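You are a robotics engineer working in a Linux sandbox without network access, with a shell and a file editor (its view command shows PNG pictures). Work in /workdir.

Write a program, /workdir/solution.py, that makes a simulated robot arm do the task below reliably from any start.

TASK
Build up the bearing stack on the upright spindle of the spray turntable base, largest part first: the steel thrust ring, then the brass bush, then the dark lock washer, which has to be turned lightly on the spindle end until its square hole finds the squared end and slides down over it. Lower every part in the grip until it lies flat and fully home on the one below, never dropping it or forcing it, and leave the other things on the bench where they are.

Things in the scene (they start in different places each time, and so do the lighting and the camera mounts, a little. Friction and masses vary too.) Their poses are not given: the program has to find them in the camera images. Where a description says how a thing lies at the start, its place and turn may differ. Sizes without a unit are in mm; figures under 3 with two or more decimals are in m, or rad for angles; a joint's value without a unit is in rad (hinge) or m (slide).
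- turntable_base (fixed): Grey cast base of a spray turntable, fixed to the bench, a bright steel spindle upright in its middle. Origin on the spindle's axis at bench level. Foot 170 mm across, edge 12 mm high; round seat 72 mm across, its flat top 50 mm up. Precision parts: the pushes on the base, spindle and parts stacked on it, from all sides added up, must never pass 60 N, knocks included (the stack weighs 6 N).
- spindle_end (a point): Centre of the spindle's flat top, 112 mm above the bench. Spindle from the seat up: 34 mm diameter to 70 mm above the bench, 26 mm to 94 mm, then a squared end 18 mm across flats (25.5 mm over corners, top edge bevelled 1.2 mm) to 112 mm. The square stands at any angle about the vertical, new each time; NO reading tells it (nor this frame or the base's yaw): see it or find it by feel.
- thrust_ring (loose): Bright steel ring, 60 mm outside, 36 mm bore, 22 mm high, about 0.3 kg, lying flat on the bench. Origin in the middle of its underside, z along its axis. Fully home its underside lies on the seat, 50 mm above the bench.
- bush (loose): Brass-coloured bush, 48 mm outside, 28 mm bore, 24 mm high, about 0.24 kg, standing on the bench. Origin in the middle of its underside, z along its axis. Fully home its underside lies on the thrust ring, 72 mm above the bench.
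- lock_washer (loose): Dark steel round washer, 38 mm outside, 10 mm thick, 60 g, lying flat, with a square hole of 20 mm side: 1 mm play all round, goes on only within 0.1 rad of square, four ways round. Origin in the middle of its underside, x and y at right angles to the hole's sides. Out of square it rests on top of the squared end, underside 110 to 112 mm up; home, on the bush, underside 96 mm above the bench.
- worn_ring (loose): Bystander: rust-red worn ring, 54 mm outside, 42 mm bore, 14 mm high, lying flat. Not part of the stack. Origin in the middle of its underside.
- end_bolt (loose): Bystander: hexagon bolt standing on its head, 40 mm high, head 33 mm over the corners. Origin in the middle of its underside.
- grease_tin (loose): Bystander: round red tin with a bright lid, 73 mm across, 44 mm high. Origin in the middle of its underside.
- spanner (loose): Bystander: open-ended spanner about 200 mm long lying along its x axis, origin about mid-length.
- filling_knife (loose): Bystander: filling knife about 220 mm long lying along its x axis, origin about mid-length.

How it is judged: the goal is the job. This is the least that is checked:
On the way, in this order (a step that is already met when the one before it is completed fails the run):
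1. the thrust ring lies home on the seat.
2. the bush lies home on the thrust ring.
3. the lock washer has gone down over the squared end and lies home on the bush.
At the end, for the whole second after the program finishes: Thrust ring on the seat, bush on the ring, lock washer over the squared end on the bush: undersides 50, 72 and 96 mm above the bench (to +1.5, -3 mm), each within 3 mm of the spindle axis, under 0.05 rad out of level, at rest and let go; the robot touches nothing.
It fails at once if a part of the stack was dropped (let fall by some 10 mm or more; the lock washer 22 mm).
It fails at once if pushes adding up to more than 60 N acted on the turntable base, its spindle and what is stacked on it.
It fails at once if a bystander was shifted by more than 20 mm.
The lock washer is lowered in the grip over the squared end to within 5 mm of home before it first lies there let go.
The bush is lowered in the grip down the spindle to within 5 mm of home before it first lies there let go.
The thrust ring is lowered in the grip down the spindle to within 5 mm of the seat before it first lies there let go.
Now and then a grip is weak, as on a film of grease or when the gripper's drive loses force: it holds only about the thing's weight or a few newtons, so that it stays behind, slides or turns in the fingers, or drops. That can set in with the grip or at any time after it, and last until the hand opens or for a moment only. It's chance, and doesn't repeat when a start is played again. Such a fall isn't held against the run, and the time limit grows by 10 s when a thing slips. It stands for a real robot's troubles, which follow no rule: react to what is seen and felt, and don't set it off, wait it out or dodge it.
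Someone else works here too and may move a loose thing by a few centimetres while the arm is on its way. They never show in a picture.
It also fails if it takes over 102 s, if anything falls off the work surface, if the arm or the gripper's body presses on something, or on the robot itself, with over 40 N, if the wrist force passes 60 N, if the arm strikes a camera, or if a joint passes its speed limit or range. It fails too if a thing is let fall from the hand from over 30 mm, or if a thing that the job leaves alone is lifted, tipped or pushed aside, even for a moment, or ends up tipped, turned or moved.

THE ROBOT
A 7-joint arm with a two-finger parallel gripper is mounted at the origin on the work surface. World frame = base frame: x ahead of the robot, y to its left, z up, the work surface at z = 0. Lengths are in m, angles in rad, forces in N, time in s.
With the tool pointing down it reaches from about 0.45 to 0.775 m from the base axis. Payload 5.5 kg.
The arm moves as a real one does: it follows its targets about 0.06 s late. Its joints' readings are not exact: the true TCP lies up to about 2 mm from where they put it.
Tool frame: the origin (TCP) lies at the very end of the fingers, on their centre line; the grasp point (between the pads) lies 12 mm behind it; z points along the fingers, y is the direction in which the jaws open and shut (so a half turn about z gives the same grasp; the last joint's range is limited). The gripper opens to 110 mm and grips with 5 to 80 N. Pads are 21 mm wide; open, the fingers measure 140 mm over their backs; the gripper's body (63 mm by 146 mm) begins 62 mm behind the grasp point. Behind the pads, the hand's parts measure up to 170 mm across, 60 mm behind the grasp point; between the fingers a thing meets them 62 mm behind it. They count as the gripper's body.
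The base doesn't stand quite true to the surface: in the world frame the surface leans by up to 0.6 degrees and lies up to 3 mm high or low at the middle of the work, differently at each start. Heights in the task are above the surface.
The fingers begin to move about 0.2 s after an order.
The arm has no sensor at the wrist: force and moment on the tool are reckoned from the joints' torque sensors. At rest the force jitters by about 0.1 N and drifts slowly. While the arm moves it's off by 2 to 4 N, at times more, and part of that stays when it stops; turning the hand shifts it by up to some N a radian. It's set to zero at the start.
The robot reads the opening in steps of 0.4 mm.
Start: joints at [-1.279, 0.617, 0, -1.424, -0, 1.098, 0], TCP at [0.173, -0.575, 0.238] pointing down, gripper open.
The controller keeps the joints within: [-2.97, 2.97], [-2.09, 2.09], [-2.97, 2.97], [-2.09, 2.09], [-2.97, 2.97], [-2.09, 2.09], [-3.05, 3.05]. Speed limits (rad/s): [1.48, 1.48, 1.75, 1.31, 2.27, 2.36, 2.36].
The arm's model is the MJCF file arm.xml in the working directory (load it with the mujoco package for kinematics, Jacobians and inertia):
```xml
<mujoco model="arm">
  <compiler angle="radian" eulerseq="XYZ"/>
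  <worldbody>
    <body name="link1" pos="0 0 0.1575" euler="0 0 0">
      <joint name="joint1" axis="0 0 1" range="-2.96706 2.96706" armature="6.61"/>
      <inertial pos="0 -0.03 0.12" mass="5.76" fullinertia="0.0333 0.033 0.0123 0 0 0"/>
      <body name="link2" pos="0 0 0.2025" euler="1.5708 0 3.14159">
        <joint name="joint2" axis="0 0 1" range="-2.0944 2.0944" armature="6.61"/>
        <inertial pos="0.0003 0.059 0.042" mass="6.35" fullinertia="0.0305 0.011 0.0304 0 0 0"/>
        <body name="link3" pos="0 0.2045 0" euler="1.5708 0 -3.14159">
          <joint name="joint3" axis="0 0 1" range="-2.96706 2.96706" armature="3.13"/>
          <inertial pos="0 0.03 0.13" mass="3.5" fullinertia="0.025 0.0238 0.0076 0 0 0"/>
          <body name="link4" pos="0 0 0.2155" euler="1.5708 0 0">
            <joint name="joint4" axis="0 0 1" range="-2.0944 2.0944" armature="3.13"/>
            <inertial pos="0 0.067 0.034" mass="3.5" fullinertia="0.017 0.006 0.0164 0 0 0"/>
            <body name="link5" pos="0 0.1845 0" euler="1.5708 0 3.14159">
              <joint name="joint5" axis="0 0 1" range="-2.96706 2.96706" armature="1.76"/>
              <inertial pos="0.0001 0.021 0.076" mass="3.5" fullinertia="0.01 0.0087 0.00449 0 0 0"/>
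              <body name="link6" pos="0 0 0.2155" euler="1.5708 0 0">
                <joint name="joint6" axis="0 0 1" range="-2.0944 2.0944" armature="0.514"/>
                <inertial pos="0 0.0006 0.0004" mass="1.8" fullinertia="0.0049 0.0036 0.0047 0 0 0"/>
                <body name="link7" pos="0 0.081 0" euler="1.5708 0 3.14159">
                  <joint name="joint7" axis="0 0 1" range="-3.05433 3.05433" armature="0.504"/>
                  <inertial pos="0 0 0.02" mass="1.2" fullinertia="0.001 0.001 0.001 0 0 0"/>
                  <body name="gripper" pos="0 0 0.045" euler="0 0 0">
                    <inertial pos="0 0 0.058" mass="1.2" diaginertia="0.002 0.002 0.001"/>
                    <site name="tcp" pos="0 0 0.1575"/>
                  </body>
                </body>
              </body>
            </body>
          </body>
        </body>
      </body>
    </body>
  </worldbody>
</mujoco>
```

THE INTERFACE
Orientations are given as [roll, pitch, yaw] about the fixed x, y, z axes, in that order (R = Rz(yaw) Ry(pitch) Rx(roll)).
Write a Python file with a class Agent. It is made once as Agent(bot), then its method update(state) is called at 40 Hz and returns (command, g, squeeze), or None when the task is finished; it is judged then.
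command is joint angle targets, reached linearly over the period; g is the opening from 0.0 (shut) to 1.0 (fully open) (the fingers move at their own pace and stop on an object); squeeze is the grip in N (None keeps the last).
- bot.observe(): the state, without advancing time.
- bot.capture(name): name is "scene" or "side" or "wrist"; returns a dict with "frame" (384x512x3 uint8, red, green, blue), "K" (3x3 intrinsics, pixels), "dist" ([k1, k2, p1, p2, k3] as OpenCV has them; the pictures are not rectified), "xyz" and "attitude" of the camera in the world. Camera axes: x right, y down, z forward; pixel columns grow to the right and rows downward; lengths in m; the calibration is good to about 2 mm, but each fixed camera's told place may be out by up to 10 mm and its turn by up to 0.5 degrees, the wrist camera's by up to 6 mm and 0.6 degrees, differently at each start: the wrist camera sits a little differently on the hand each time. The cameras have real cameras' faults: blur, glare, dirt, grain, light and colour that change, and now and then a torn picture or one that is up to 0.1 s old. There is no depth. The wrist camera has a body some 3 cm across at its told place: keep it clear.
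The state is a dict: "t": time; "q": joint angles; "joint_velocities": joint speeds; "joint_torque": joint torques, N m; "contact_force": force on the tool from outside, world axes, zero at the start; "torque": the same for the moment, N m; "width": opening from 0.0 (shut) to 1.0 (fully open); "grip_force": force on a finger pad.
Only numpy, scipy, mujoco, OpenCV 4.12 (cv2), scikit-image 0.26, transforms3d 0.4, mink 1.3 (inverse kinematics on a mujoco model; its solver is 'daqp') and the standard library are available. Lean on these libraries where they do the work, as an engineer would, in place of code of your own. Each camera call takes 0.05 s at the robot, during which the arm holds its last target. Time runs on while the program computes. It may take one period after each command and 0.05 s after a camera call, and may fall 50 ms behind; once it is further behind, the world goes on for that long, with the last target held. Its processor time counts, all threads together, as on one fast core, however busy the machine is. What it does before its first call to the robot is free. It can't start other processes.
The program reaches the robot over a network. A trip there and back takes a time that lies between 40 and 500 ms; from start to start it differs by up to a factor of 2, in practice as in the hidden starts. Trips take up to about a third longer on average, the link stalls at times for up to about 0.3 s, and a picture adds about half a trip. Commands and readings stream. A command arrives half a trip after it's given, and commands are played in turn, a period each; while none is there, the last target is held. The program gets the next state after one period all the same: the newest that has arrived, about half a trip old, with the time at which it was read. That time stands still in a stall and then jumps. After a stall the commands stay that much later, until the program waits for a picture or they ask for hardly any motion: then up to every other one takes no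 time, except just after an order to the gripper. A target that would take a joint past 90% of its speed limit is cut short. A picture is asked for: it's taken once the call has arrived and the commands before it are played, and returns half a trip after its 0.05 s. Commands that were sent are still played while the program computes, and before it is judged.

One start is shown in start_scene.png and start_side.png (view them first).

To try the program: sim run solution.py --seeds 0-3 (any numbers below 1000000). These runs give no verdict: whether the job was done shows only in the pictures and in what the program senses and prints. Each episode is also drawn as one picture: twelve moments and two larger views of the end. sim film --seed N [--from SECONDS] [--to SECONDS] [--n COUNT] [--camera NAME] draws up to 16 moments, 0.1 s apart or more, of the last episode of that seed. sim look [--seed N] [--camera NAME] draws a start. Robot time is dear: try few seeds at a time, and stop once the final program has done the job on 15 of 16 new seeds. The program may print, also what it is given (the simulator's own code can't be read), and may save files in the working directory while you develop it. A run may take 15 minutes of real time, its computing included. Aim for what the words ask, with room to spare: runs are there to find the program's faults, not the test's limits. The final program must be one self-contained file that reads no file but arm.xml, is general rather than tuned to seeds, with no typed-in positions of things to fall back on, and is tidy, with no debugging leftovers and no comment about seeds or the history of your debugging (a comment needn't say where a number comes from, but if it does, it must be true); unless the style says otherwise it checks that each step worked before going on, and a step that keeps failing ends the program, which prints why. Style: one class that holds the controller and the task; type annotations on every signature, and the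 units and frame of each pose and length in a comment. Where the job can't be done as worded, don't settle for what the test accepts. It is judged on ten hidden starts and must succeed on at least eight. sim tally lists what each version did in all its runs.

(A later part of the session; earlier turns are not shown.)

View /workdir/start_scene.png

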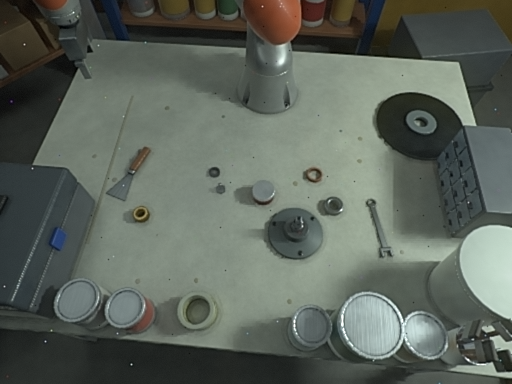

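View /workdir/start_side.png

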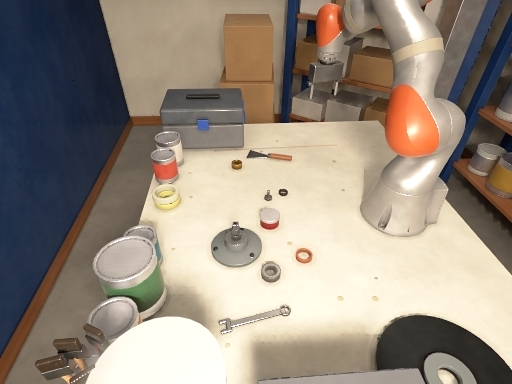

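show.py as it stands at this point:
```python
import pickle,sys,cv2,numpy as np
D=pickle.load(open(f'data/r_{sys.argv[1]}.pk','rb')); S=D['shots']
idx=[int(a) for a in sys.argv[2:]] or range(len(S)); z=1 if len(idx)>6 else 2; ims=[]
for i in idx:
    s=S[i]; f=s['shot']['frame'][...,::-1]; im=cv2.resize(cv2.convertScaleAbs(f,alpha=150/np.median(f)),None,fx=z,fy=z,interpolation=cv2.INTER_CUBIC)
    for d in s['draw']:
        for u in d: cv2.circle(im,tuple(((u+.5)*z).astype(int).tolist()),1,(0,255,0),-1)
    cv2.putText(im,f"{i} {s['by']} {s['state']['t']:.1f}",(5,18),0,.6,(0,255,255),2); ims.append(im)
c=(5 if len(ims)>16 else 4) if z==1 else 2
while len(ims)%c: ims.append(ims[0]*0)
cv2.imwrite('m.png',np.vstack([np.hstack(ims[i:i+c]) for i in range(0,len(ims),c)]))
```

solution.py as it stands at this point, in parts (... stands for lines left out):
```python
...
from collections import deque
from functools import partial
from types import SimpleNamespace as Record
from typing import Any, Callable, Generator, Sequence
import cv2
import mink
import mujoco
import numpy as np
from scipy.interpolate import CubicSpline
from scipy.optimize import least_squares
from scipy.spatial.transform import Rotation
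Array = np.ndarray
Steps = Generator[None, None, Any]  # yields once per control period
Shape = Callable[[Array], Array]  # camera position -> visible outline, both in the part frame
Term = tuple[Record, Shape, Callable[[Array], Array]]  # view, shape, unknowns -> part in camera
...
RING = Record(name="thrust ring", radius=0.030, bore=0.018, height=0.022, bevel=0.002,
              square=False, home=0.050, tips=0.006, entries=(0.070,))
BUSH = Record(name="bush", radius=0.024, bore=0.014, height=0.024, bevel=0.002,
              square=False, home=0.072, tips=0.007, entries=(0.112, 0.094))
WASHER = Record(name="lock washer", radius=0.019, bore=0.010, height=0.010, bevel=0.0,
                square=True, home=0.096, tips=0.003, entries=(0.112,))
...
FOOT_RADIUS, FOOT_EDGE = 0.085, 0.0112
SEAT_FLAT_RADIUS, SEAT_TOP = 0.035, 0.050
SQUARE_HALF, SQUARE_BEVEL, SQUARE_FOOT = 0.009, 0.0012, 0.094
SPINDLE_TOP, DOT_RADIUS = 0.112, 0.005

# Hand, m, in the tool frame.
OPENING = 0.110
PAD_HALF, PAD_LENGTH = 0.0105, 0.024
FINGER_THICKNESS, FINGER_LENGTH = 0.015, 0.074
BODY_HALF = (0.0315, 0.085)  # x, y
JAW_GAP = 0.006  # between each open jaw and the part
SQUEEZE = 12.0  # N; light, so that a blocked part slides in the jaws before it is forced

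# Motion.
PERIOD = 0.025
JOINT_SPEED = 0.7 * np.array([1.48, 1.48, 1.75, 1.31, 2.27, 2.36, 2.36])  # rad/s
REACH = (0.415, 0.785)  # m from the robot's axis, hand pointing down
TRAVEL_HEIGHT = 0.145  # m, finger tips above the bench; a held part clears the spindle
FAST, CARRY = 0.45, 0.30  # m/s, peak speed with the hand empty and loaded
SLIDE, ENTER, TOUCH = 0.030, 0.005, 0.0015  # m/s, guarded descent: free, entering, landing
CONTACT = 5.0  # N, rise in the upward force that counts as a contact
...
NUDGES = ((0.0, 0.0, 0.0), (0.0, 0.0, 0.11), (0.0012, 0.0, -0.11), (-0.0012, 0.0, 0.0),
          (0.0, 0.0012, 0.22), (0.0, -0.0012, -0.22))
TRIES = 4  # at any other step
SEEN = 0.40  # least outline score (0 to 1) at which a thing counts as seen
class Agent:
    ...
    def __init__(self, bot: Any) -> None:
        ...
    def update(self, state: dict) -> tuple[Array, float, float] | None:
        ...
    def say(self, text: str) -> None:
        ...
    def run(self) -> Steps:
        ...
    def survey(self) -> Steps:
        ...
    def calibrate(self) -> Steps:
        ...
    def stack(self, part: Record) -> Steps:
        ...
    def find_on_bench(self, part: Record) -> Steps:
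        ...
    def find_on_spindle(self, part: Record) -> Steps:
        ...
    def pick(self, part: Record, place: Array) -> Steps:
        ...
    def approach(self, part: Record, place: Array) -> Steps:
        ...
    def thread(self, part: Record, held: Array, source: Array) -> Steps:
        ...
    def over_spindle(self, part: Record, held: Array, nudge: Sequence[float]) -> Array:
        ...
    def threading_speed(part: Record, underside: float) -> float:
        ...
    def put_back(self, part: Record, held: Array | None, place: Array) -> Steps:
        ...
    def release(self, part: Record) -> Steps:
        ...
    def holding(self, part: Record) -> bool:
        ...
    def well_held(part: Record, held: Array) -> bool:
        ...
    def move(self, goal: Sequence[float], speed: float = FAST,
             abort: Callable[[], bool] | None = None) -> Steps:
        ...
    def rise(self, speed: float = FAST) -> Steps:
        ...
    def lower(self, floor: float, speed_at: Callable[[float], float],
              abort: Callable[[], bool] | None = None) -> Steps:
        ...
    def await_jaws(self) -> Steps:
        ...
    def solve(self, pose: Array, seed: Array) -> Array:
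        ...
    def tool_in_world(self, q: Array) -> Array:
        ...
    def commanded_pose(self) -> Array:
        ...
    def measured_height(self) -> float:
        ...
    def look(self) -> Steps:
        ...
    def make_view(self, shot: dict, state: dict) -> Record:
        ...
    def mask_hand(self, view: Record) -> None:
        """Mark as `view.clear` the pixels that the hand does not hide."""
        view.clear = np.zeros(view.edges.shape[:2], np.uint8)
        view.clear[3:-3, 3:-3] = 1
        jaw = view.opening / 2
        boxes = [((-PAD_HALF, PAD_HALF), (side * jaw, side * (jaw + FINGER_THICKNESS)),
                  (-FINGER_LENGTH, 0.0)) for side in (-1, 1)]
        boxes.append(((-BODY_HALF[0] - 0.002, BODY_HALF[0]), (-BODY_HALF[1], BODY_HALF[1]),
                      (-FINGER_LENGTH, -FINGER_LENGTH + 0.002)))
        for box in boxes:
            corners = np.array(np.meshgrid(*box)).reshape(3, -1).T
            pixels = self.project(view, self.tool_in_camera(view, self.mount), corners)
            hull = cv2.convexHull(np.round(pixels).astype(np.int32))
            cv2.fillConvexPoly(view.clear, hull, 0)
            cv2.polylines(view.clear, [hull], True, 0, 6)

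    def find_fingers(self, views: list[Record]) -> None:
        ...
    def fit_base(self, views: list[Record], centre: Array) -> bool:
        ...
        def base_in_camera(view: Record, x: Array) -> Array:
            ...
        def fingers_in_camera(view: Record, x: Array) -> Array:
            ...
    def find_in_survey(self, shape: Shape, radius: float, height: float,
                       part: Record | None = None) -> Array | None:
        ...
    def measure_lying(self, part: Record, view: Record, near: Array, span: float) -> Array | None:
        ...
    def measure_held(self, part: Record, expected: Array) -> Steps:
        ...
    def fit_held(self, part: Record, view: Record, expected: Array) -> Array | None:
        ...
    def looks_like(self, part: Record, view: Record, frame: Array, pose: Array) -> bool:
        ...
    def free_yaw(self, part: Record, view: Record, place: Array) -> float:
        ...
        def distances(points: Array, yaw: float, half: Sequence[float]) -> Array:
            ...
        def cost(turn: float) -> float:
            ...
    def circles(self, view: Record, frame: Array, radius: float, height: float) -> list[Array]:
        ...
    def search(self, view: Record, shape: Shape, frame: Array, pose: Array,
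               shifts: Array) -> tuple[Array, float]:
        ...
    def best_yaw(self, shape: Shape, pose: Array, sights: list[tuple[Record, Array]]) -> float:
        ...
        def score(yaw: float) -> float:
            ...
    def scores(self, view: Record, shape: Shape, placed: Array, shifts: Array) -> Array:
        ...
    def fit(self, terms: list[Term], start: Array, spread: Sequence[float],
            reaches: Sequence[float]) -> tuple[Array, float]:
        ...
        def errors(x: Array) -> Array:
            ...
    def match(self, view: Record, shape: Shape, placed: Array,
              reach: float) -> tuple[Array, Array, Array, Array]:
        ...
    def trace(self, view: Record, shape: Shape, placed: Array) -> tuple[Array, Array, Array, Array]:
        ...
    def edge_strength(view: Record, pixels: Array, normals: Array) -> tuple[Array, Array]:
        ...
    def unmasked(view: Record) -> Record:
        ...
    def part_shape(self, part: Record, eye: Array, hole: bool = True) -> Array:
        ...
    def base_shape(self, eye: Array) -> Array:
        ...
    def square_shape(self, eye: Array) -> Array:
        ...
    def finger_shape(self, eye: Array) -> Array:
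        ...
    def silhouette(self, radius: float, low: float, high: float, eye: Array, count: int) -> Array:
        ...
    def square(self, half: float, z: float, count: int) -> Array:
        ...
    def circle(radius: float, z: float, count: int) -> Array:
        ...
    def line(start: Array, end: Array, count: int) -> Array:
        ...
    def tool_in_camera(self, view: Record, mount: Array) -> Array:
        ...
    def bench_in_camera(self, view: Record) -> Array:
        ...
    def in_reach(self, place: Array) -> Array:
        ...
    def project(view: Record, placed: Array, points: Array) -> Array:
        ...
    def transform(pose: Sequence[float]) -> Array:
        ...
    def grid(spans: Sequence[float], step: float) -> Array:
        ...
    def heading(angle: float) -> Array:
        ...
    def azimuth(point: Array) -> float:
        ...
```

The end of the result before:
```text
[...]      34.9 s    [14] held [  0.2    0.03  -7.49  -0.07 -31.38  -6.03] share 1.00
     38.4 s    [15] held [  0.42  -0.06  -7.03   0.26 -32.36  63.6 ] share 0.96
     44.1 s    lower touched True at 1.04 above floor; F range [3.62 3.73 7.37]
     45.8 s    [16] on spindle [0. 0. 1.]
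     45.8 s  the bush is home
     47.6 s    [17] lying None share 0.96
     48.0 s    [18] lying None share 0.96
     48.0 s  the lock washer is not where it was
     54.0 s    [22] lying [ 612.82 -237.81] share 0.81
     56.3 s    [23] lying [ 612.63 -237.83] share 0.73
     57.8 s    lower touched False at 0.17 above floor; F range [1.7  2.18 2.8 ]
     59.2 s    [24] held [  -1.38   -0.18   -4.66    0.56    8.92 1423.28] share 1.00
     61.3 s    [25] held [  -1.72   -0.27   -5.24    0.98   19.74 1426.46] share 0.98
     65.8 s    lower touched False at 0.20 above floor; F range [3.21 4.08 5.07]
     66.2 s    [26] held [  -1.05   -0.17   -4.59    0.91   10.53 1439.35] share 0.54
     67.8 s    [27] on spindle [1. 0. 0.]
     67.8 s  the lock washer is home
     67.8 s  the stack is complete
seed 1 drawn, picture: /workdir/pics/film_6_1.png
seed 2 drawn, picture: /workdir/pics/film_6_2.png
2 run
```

```bash
cd /workdir; python show.py 5293; cp m.png m0.png; python show.py 5293 9 10 14 24 25 26
```

View /workdir/m0.png

View /workdir/m.png

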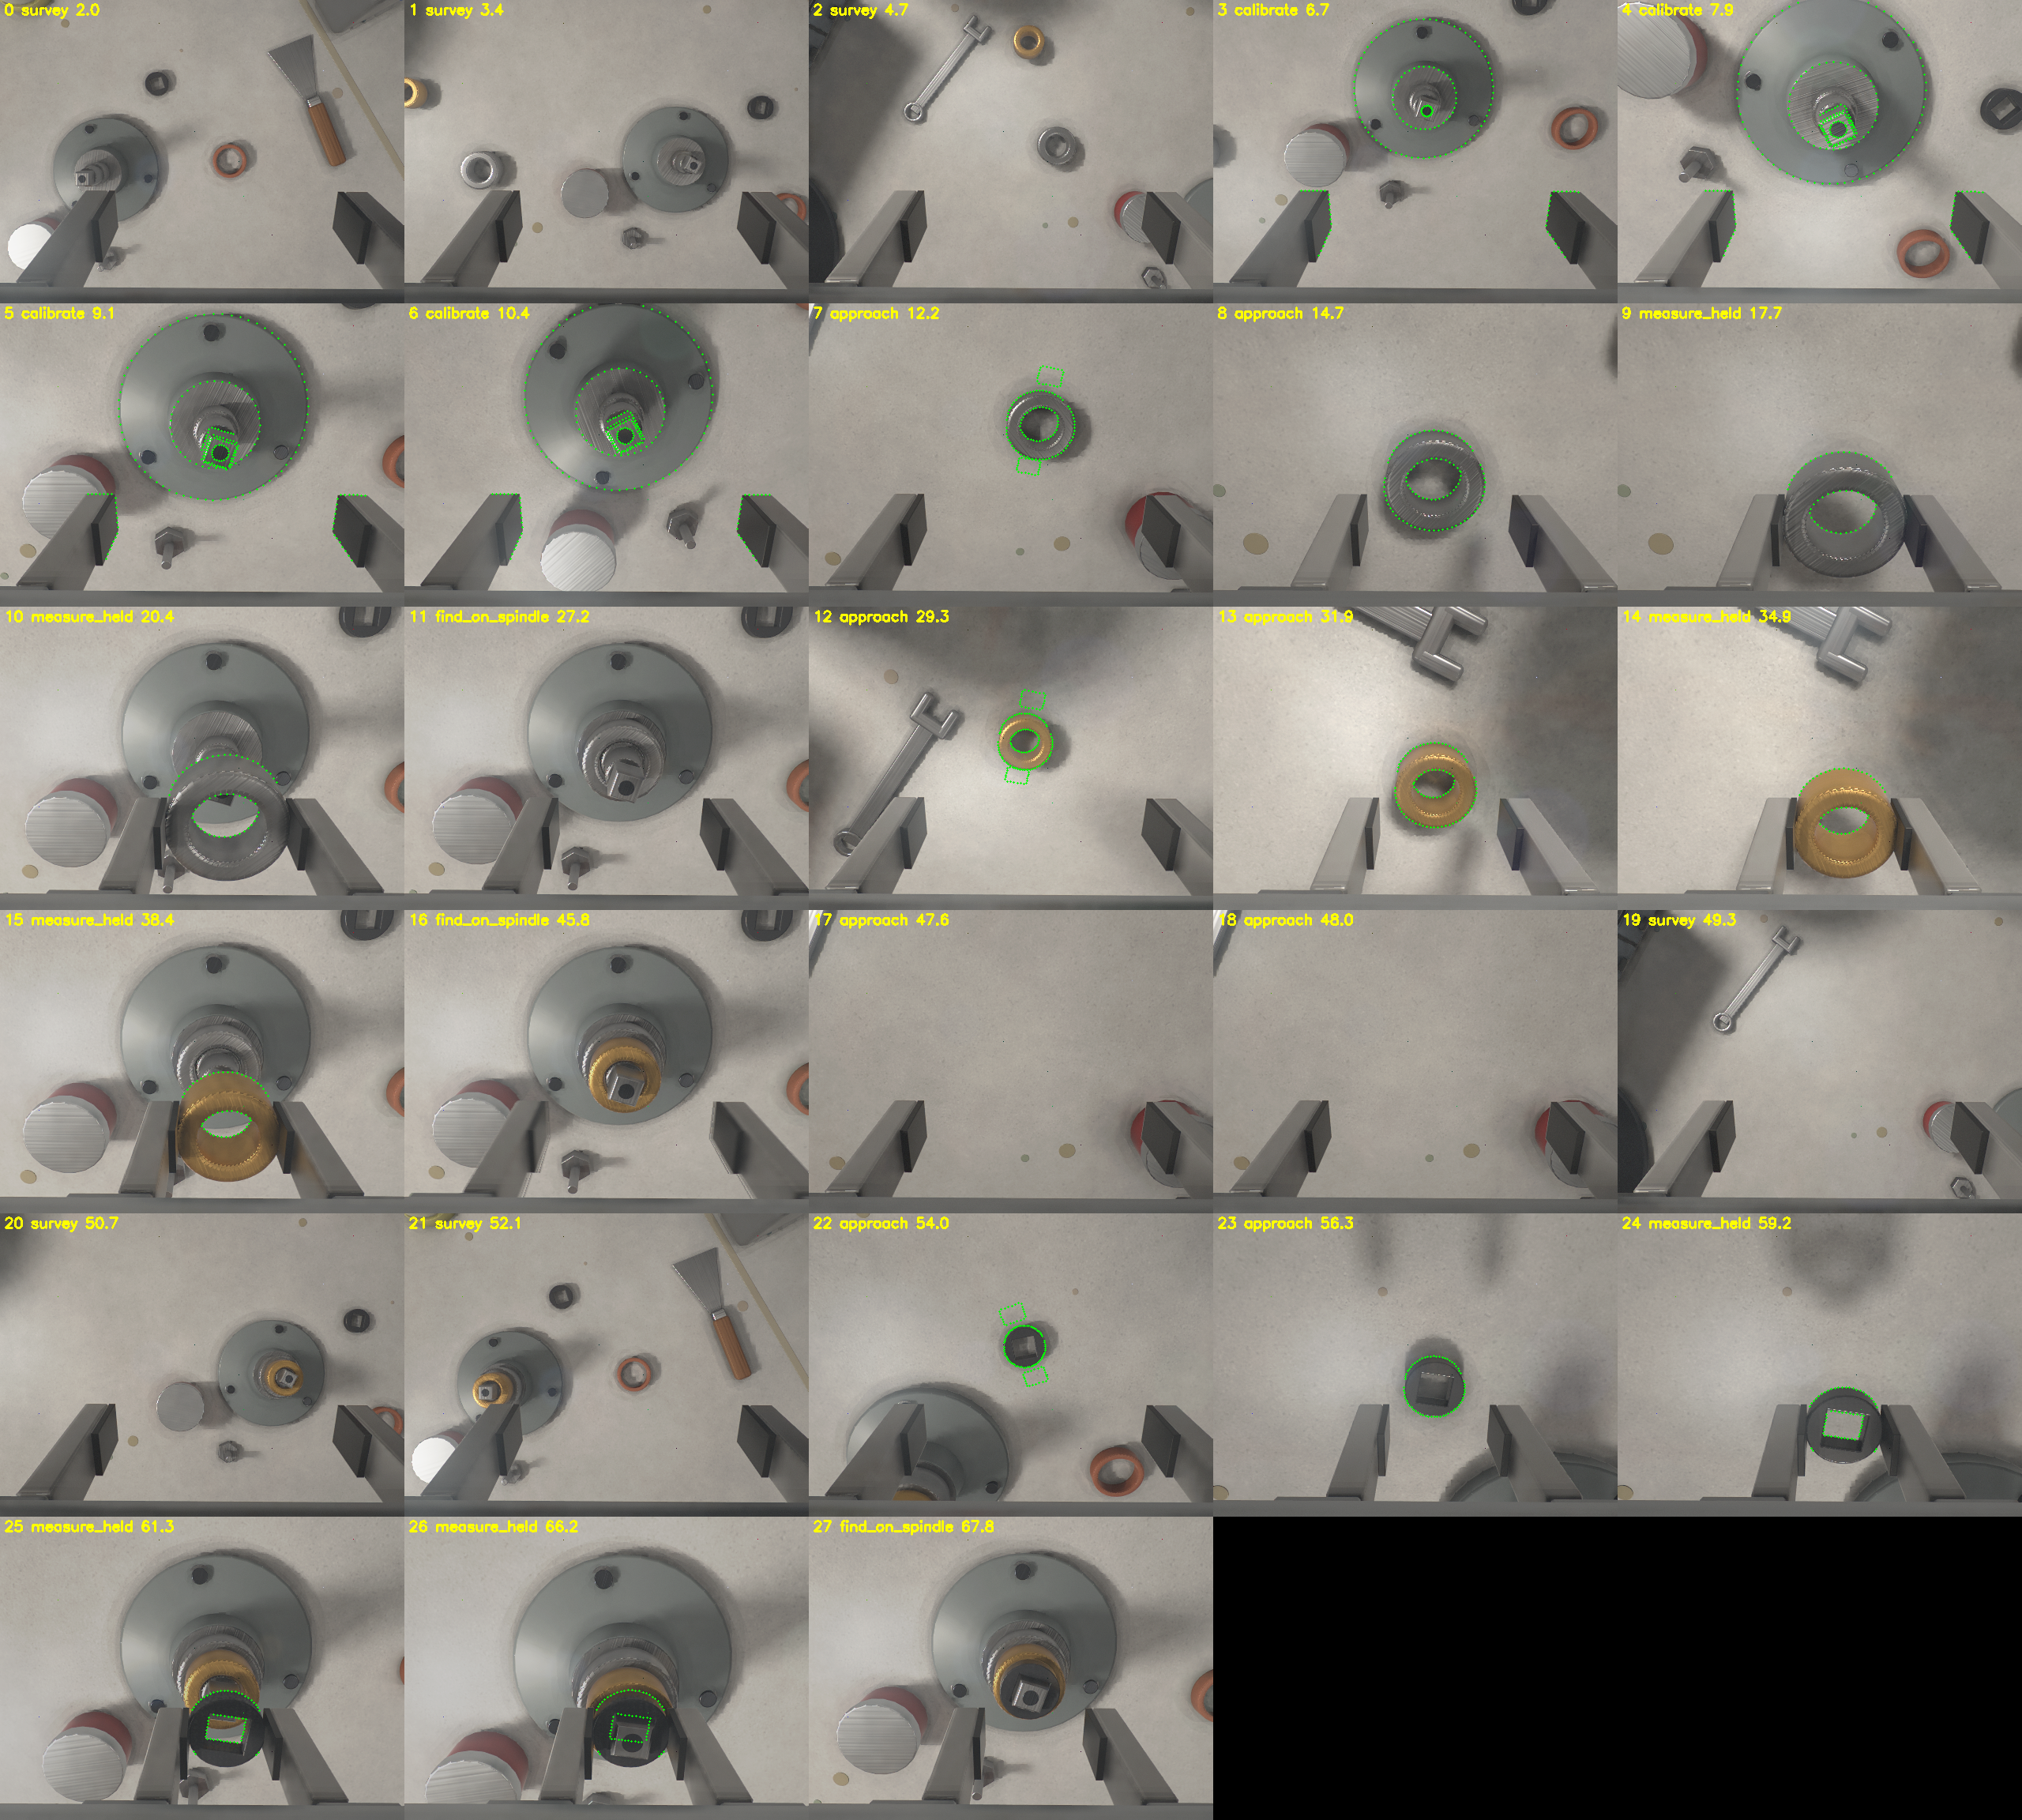

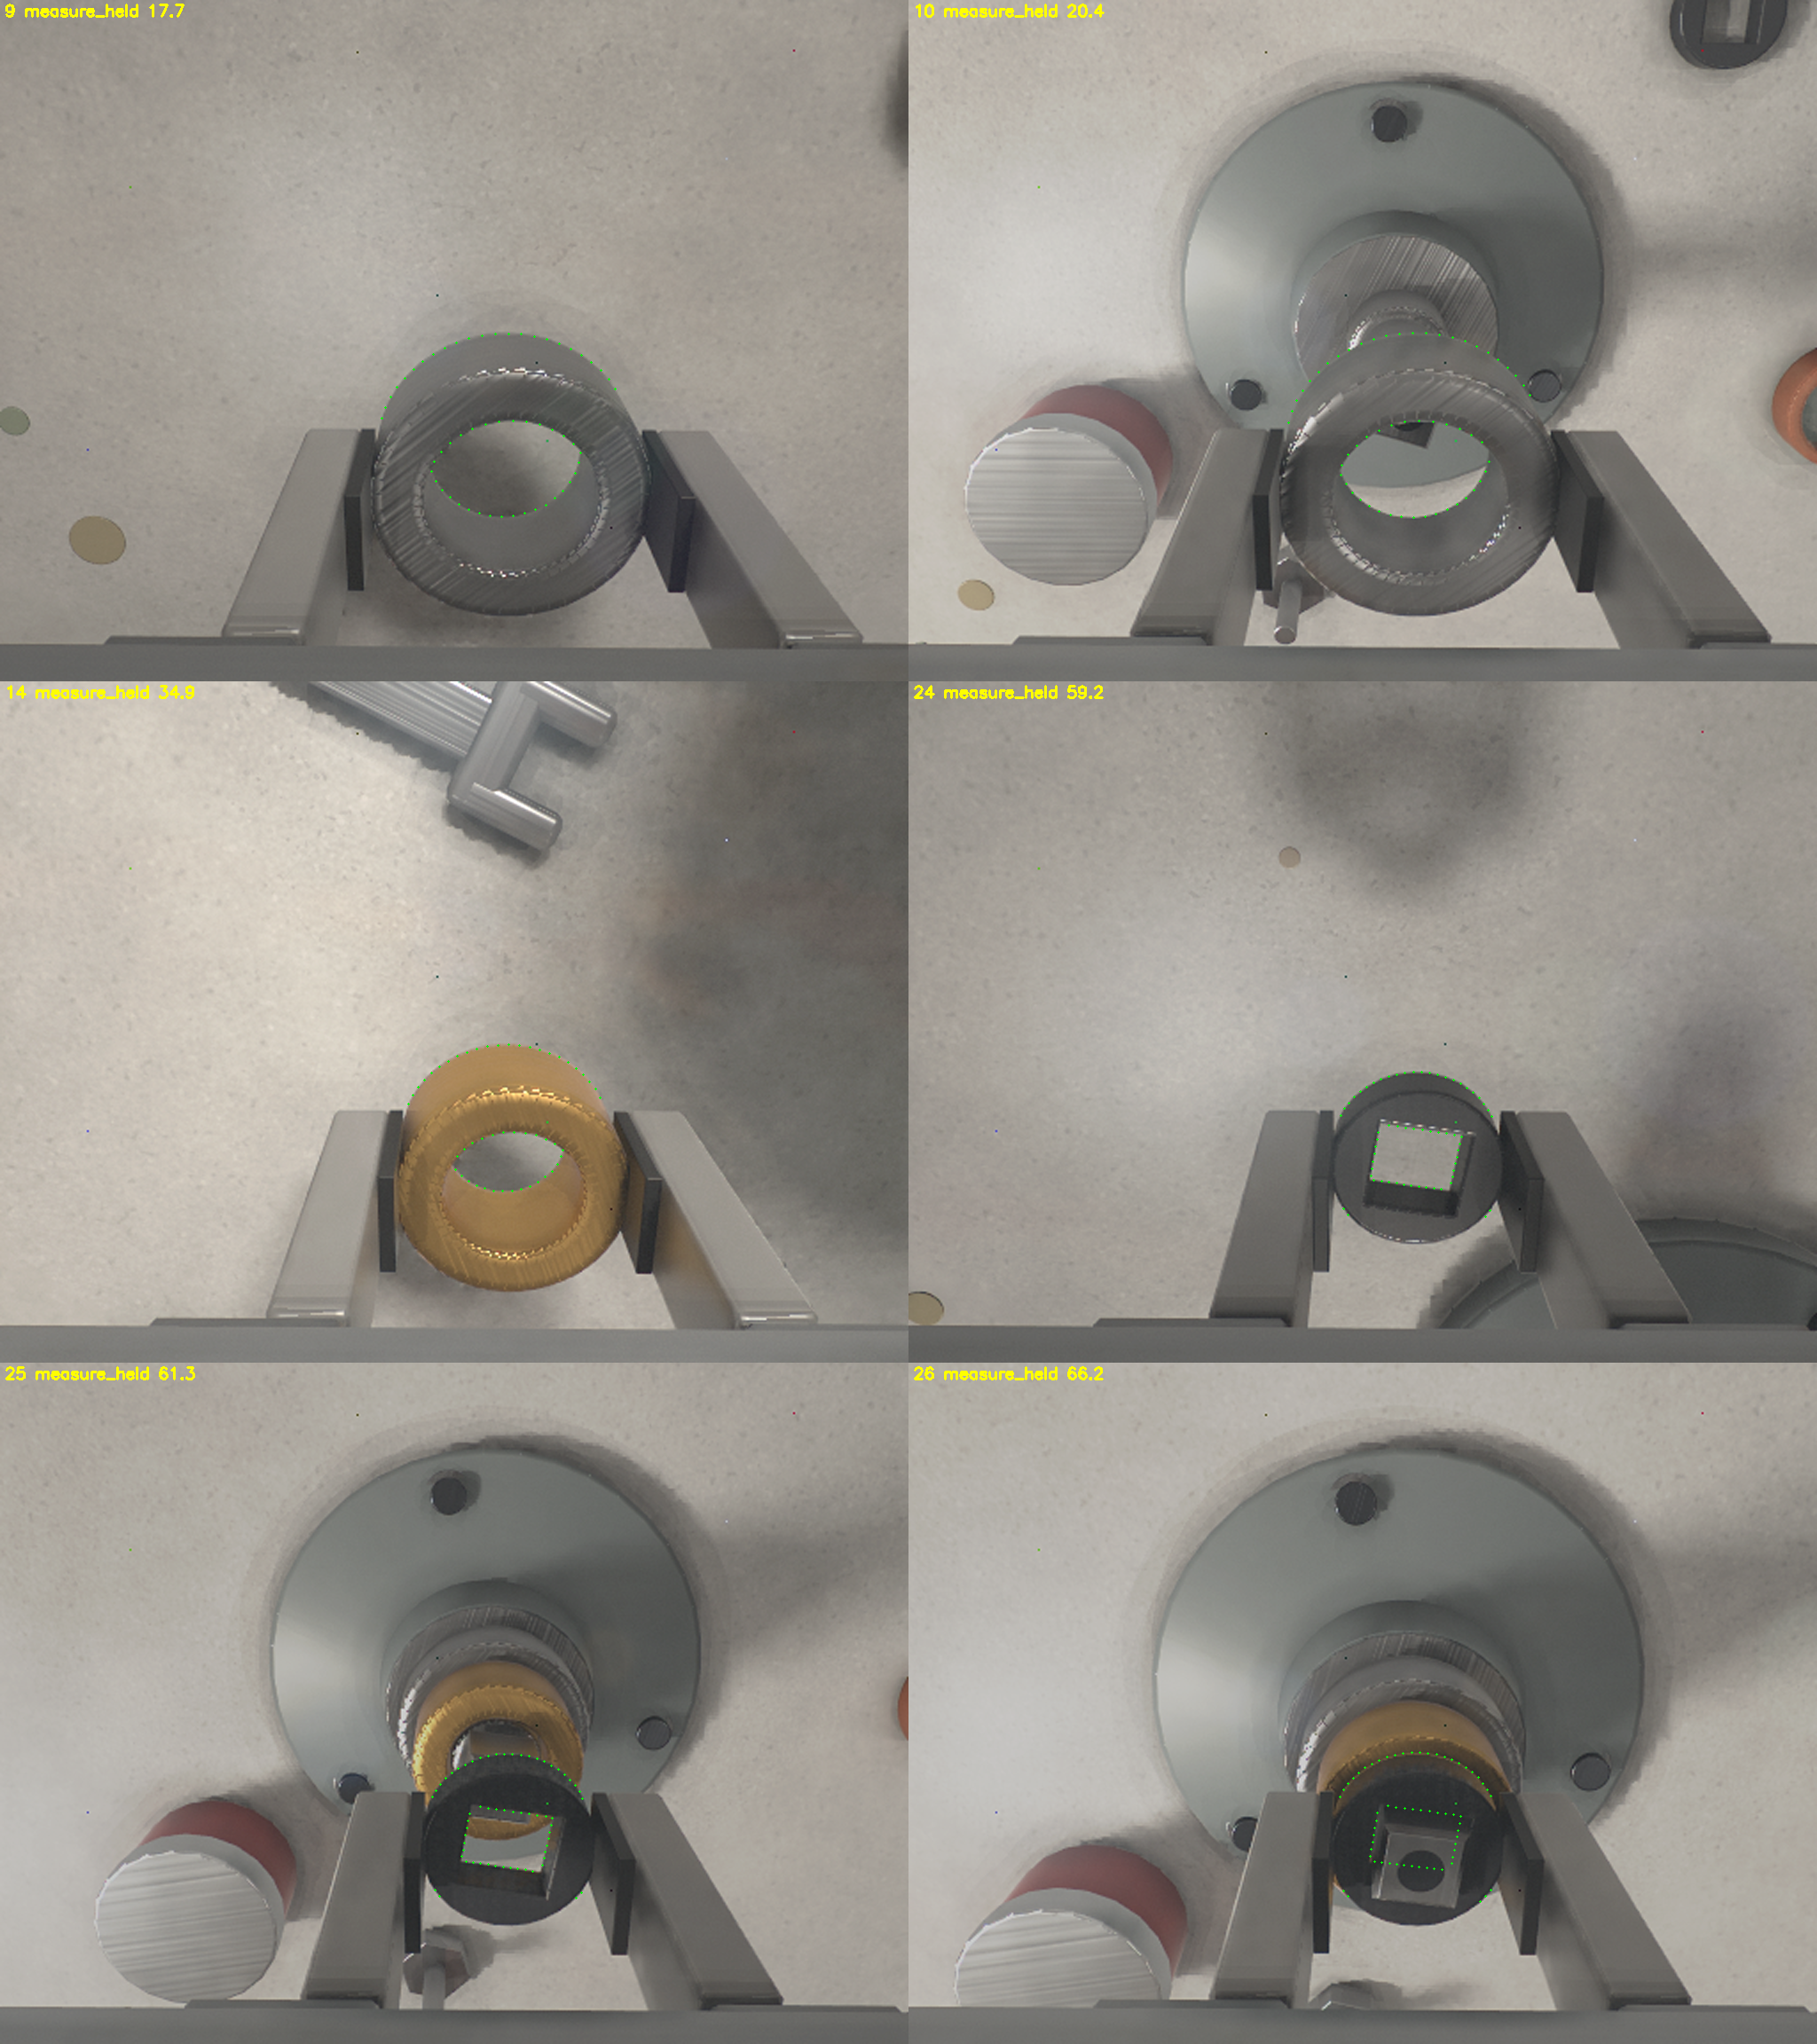

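```bash
cd /workdir; python - <<'E'
s=open('solution.py').read()
s=s.replace("""((-BODY_HALF[0] - 0.002, BODY_HALF[0]), (-BODY_HALF[1], BODY_HALF[1]),
                      (-FINGER_LENGTH, -FINGER_LENGTH + 0.002)))""","""((-RAIL_HALF, RAIL_HALF), (-BODY_HALF[1], BODY_HALF[1]), (-FINGER_LENGTH,)))""")
s=s.replace("BODY_HALF = (0.0315, 0.085)  # x, y\n","BODY_HALF = (0.0315, 0.085)  # x, y\nRAIL_HALF = 0.018  # x, of what the camera sees of the body at the fingers' root\n")
open('solution.py','w').write(s)
E
cat > off.py <<'E'
import pickle,glob,numpy as np,cv2,solution as S
from solution import *
np.set_printoptions(precision=2,suppress=True,linewidth=190)
PARTS={p.name:p for p in(RING,BUSH,WASHER)}
def load(f):
    D=pickle.load(open(f,'rb')); a=Agent(Record(observe=lambda:D['log'][0][0])); a.mount=D['mount']; a.bench=D['bench']; a.spindle=D['spindle']
    a.D=D; a.V=lambda i:a.make_view(D['shots'][i]['shot'],D['shots'][i]['state']); return a
E
python - <<'E'
from off import *
a=load('data/r_5293.pk')
for st,q,o in a.D['log']:
    if 16.2<st['t']<17.6: a.state=st; print(round(st['t'],2),round(a.measured_height()*1e3,1),st['contact_force'],round(st['width']*110,1),round(st['grip_force'],1))
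# residuals by edge group in the close views
for f in glob.glob('data/r_*'):
  a=load(f)
  for i,s in enumerate(a.D['shots']):
    c=s.get('call')
    if not c or c[-1] is None or c[0]=='spindle': continue
    p=PARTS[c[1]]; v=a.V(i)
    if c[0]=='lying': fr=a.bench_in_camera(v); x0=np.r_[c[-1],0,0,0]
    else: fr=a.tool_in_camera(v,a.mount)@a.tool_grip; x0=np.r_[0,0,-p.tips-(.004 if i in(9,10) and '5293' in f else 0),0,0,c[-1][5]]
    if p.square and c[0]=='lying': x0[5]=a.best_yaw(partial(a.part_shape,p),x0,[(v,fr)])
    pts,tg,n,w=a.match(v,partial(a.part_shape,p),fr@a.transform(x0),3)
    out=np.linalg.norm(pts[:,:2],axis=1)>p.radius-1e-4; top=pts[:,2]>p.height/2
    def res(y):
        P=pts.copy(); P[:,:2]*=np.where(out,1+y[2]/p.radius,1+y[3]/p.bore)[:,None]; P[:,2]+=np.where(top,-1,1)*np.where(out,y[4],y[5])
        return np.r_[w*((a.project(v,fr@a.transform(x0+[y[0],y[1],0,0,0,y[6]*20]),P)-tg)*n).sum(1),y*30]
    y=least_squares(res,np.zeros(7),loss='cauchy',f_scale=.3,x_scale=1e-3).x
    print(p.name,c[0],i,y[:6]*1e3)
E
```

```text
16.22 6.2 [-1.27  0.42  1.32] 72.1 0.0
16.26 6.0 [-1.32  0.41  0.63] 72.1 0.0
16.27 6.0 [-1.16  0.29  0.76] 72.1 0.0
16.29 6.0 [-1.13  0.35  0.9 ] 72.1 0.0
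16.32 6.0 [-1.11  0.44  0.94] 72.1 0.0
16.34 6.0 [-1.24  0.36  0.95] 72.1 0.0
16.37 6.0 [-1.12  0.42  0.97] 72.1 0.0
16.39 6.0 [-1.17  0.37  0.87] 72.1 0.0
16.43 6.0 [-1.05  0.47  0.85] 72.1 0.0
16.45 6.0 [-1.09  0.48  0.85] 72.1 0.0
16.47 6.0 [-1.1   0.44  0.84] 72.1 0.0
16.49 6.0 [-1.06  0.47  0.86] 72.1 0.0
16.52 6.0 [-1.05  0.45  0.88] 72.1 0.0
16.55 6.0 [-0.96  0.45  0.84] 72.1 0.0
16.58 6.0 [-1.05  0.5   0.87] 71.3 0.0
16.61 6.0 [-1.07  0.53  0.85] 67.2 0.0
16.62 6.0 [-1.1   0.49  0.82] 63.0 0.0
16.65 6.0 [-1.05  0.4   0.84] 60.0 12.0
16.68 6.0 [-0.97  0.39  0.82] 60.0 12.0
16.71 6.0 [-0.91  0.43  0.82] 60.0 12.0
16.73 6.0 [-0.94  0.4   0.78] 60.0 12.0
16.75 6.0 [-0.92  0.42  0.8 ] 60.0 12.0
16.77 6.0 [-0.92  0.42  0.74] 60.0 12.0
16.79 6.0 [-0.88  0.38  0.78] 60.0 12.0
16.79 6.0 [-0.88  0.38  0.78] 60.0 12.0
16.79 6.0 [-0.88  0.38  0.78] 60.0 12.0
16.79 6.0 [-0.88  0.38  0.78] 60.0 12.0
16.79 6.0 [-0.88  0.38  0.78] 60.0 12.0
16.79 6.0 [-0.88  0.38  0.78] 60.0 12.0
16.94 6.0 [-0.94  0.43  0.84] 60.0 12.0
16.98 6.0 [-0.96  0.43  0.72] 60.0 12.0
17.01 6.0 [-0.97  0.43  0.78] 60.0 12.0
17.03 6.0 [-0.51  0.45 -1.4 ] 60.0 12.0
17.05 6.1 [-0.89  0.35 -3.35] 60.0 12.0
17.07 6.5 [-0.74  0.25 -3.75] 60.0 12.0
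17.09 6.9 [-1.56  0.54 -4.45] 60.0 12.0
17.12 8.1 [-1.32  1.   -4.65] 60.0 12.0
17.16 11.1 [-2.22  0.42 -5.47] 60.0 12.0
17.18 12.6 [-2.18 -0.23 -5.58] 60.0 12.0
17.19 14.4 [-1.78  0.67 -5.73] 60.0 12.0
17.19 14.4 [-1.78  0.67 -5.73] 60.0 12.0
17.19 14.4 [-1.78  0.67 -5.73] 60.0 12.0
17.27 24.8 [-0.75  0.32 -4.24] 60.0 12.0
17.3 28.3 [-1.21  0.   -3.91] 60.0 12.0
17.32 31.8 [-2.6   0.73 -2.4 ] 60.0 12.0
17.36 36.2 [-2.28  0.34 -1.97] 60.0 12.0
17.38 39.3 [-1.93  0.06 -2.19] 60.0 12.0
17.39 40.3 [-1.08 -0.13 -3.01] 60.0 12.0
17.42 43.0 [-1.63 -0.24 -3.58] 60.0 12.0
17.46 46.7 [-0.7   1.15 -3.62] 60.0 12.0
17.48 48.3 [-0.74 -0.53 -3.58] 60.0 12.0
thrust ring lying 7 [ 0.   -0.06 -0.07  0.25 -1.18 -1.26]
thrust ring lying 8 [ 0.01 -0.16  0.02  0.09 -0.71 -1.24]
thrust ring held 9 [ 0.07 -0.06 -0.31 -0.04 -1.23 -1.03]
thrust ring held 10 [-0.02 -0.17 -0.04  0.04 -0.78 -1.22]
bush lying 12 [ 0.16  0.06 -0.18  0.07 -1.57 -1.03]
bush lying 13 [-0.02 -0.04 -0.11 -0.08 -0.98 -0.81]
bush held 14 [ 0.02 -0.04 -0.31  0.12 -1.29 -1.2 ]
bush held 15 [-0.05 -0.15 -0.21  0.26 -1.06 -1.4 ]
lock washer lying 22 [-0.22  0.16 -0.29  0.56 -0.01 -1.77]
lock washer lying 23 [-0.07  0.19 -0.14  0.8   0.39 -0.35]
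lock washer held 24 [-0.3   0.03 -0.24 -0.07  0.16  0.24]
lock washer held 25 [-0.31  0.   -0.24  0.01  0.37  0.11]
lock washer held 26 [-0.07  0.02 -0.2   0.07  0.04 -0.55]
thrust ring lying 7 [-0.11 -0.06  0.07  0.29 -0.76 -1.94]
thrust ring lying 8 [-0.01  0.09 -0.03 -0.04 -0.76 -1.03]
thrust ring held 9 [ 0.19  0.04 -0.29  0.04 -0.96 -1.09]
thrust ring held 10 [ 0.21 -0.02 -0.2  -0.08 -0.78 -1.09]
bush lying 12 [ 0.13  0.05 -0.23  0.36 -1.7  -2.4 ]
bush lying 13 [ 0.13 -0.04 -0.09  0.04 -0.75 -1.31]
bush held 14 [-0.05 -0.13 -0.13  0.2  -0.8  -1.22]
bush held 15 [-0.3  -0.13  0.    0.97 -0.34 -2.82]
lock washer lying 17 [ 0.03 -0.02  0.03 -0.14  0.64 -0.17]
lock washer lying 18 [ 0.1   0.16 -0.32  1.16 -0.52 -2.29]
lock washer held 19 [ 0.38  0.05 -0.3   0.07  0.2   0.  ]
lock washer held 20 [ 0.21  0.01 -0.1  -0.17  0.74  0.73]
lock washer held 21 [ 0.25 -0.06 -0.06  0.33  0.63  0.11]
```

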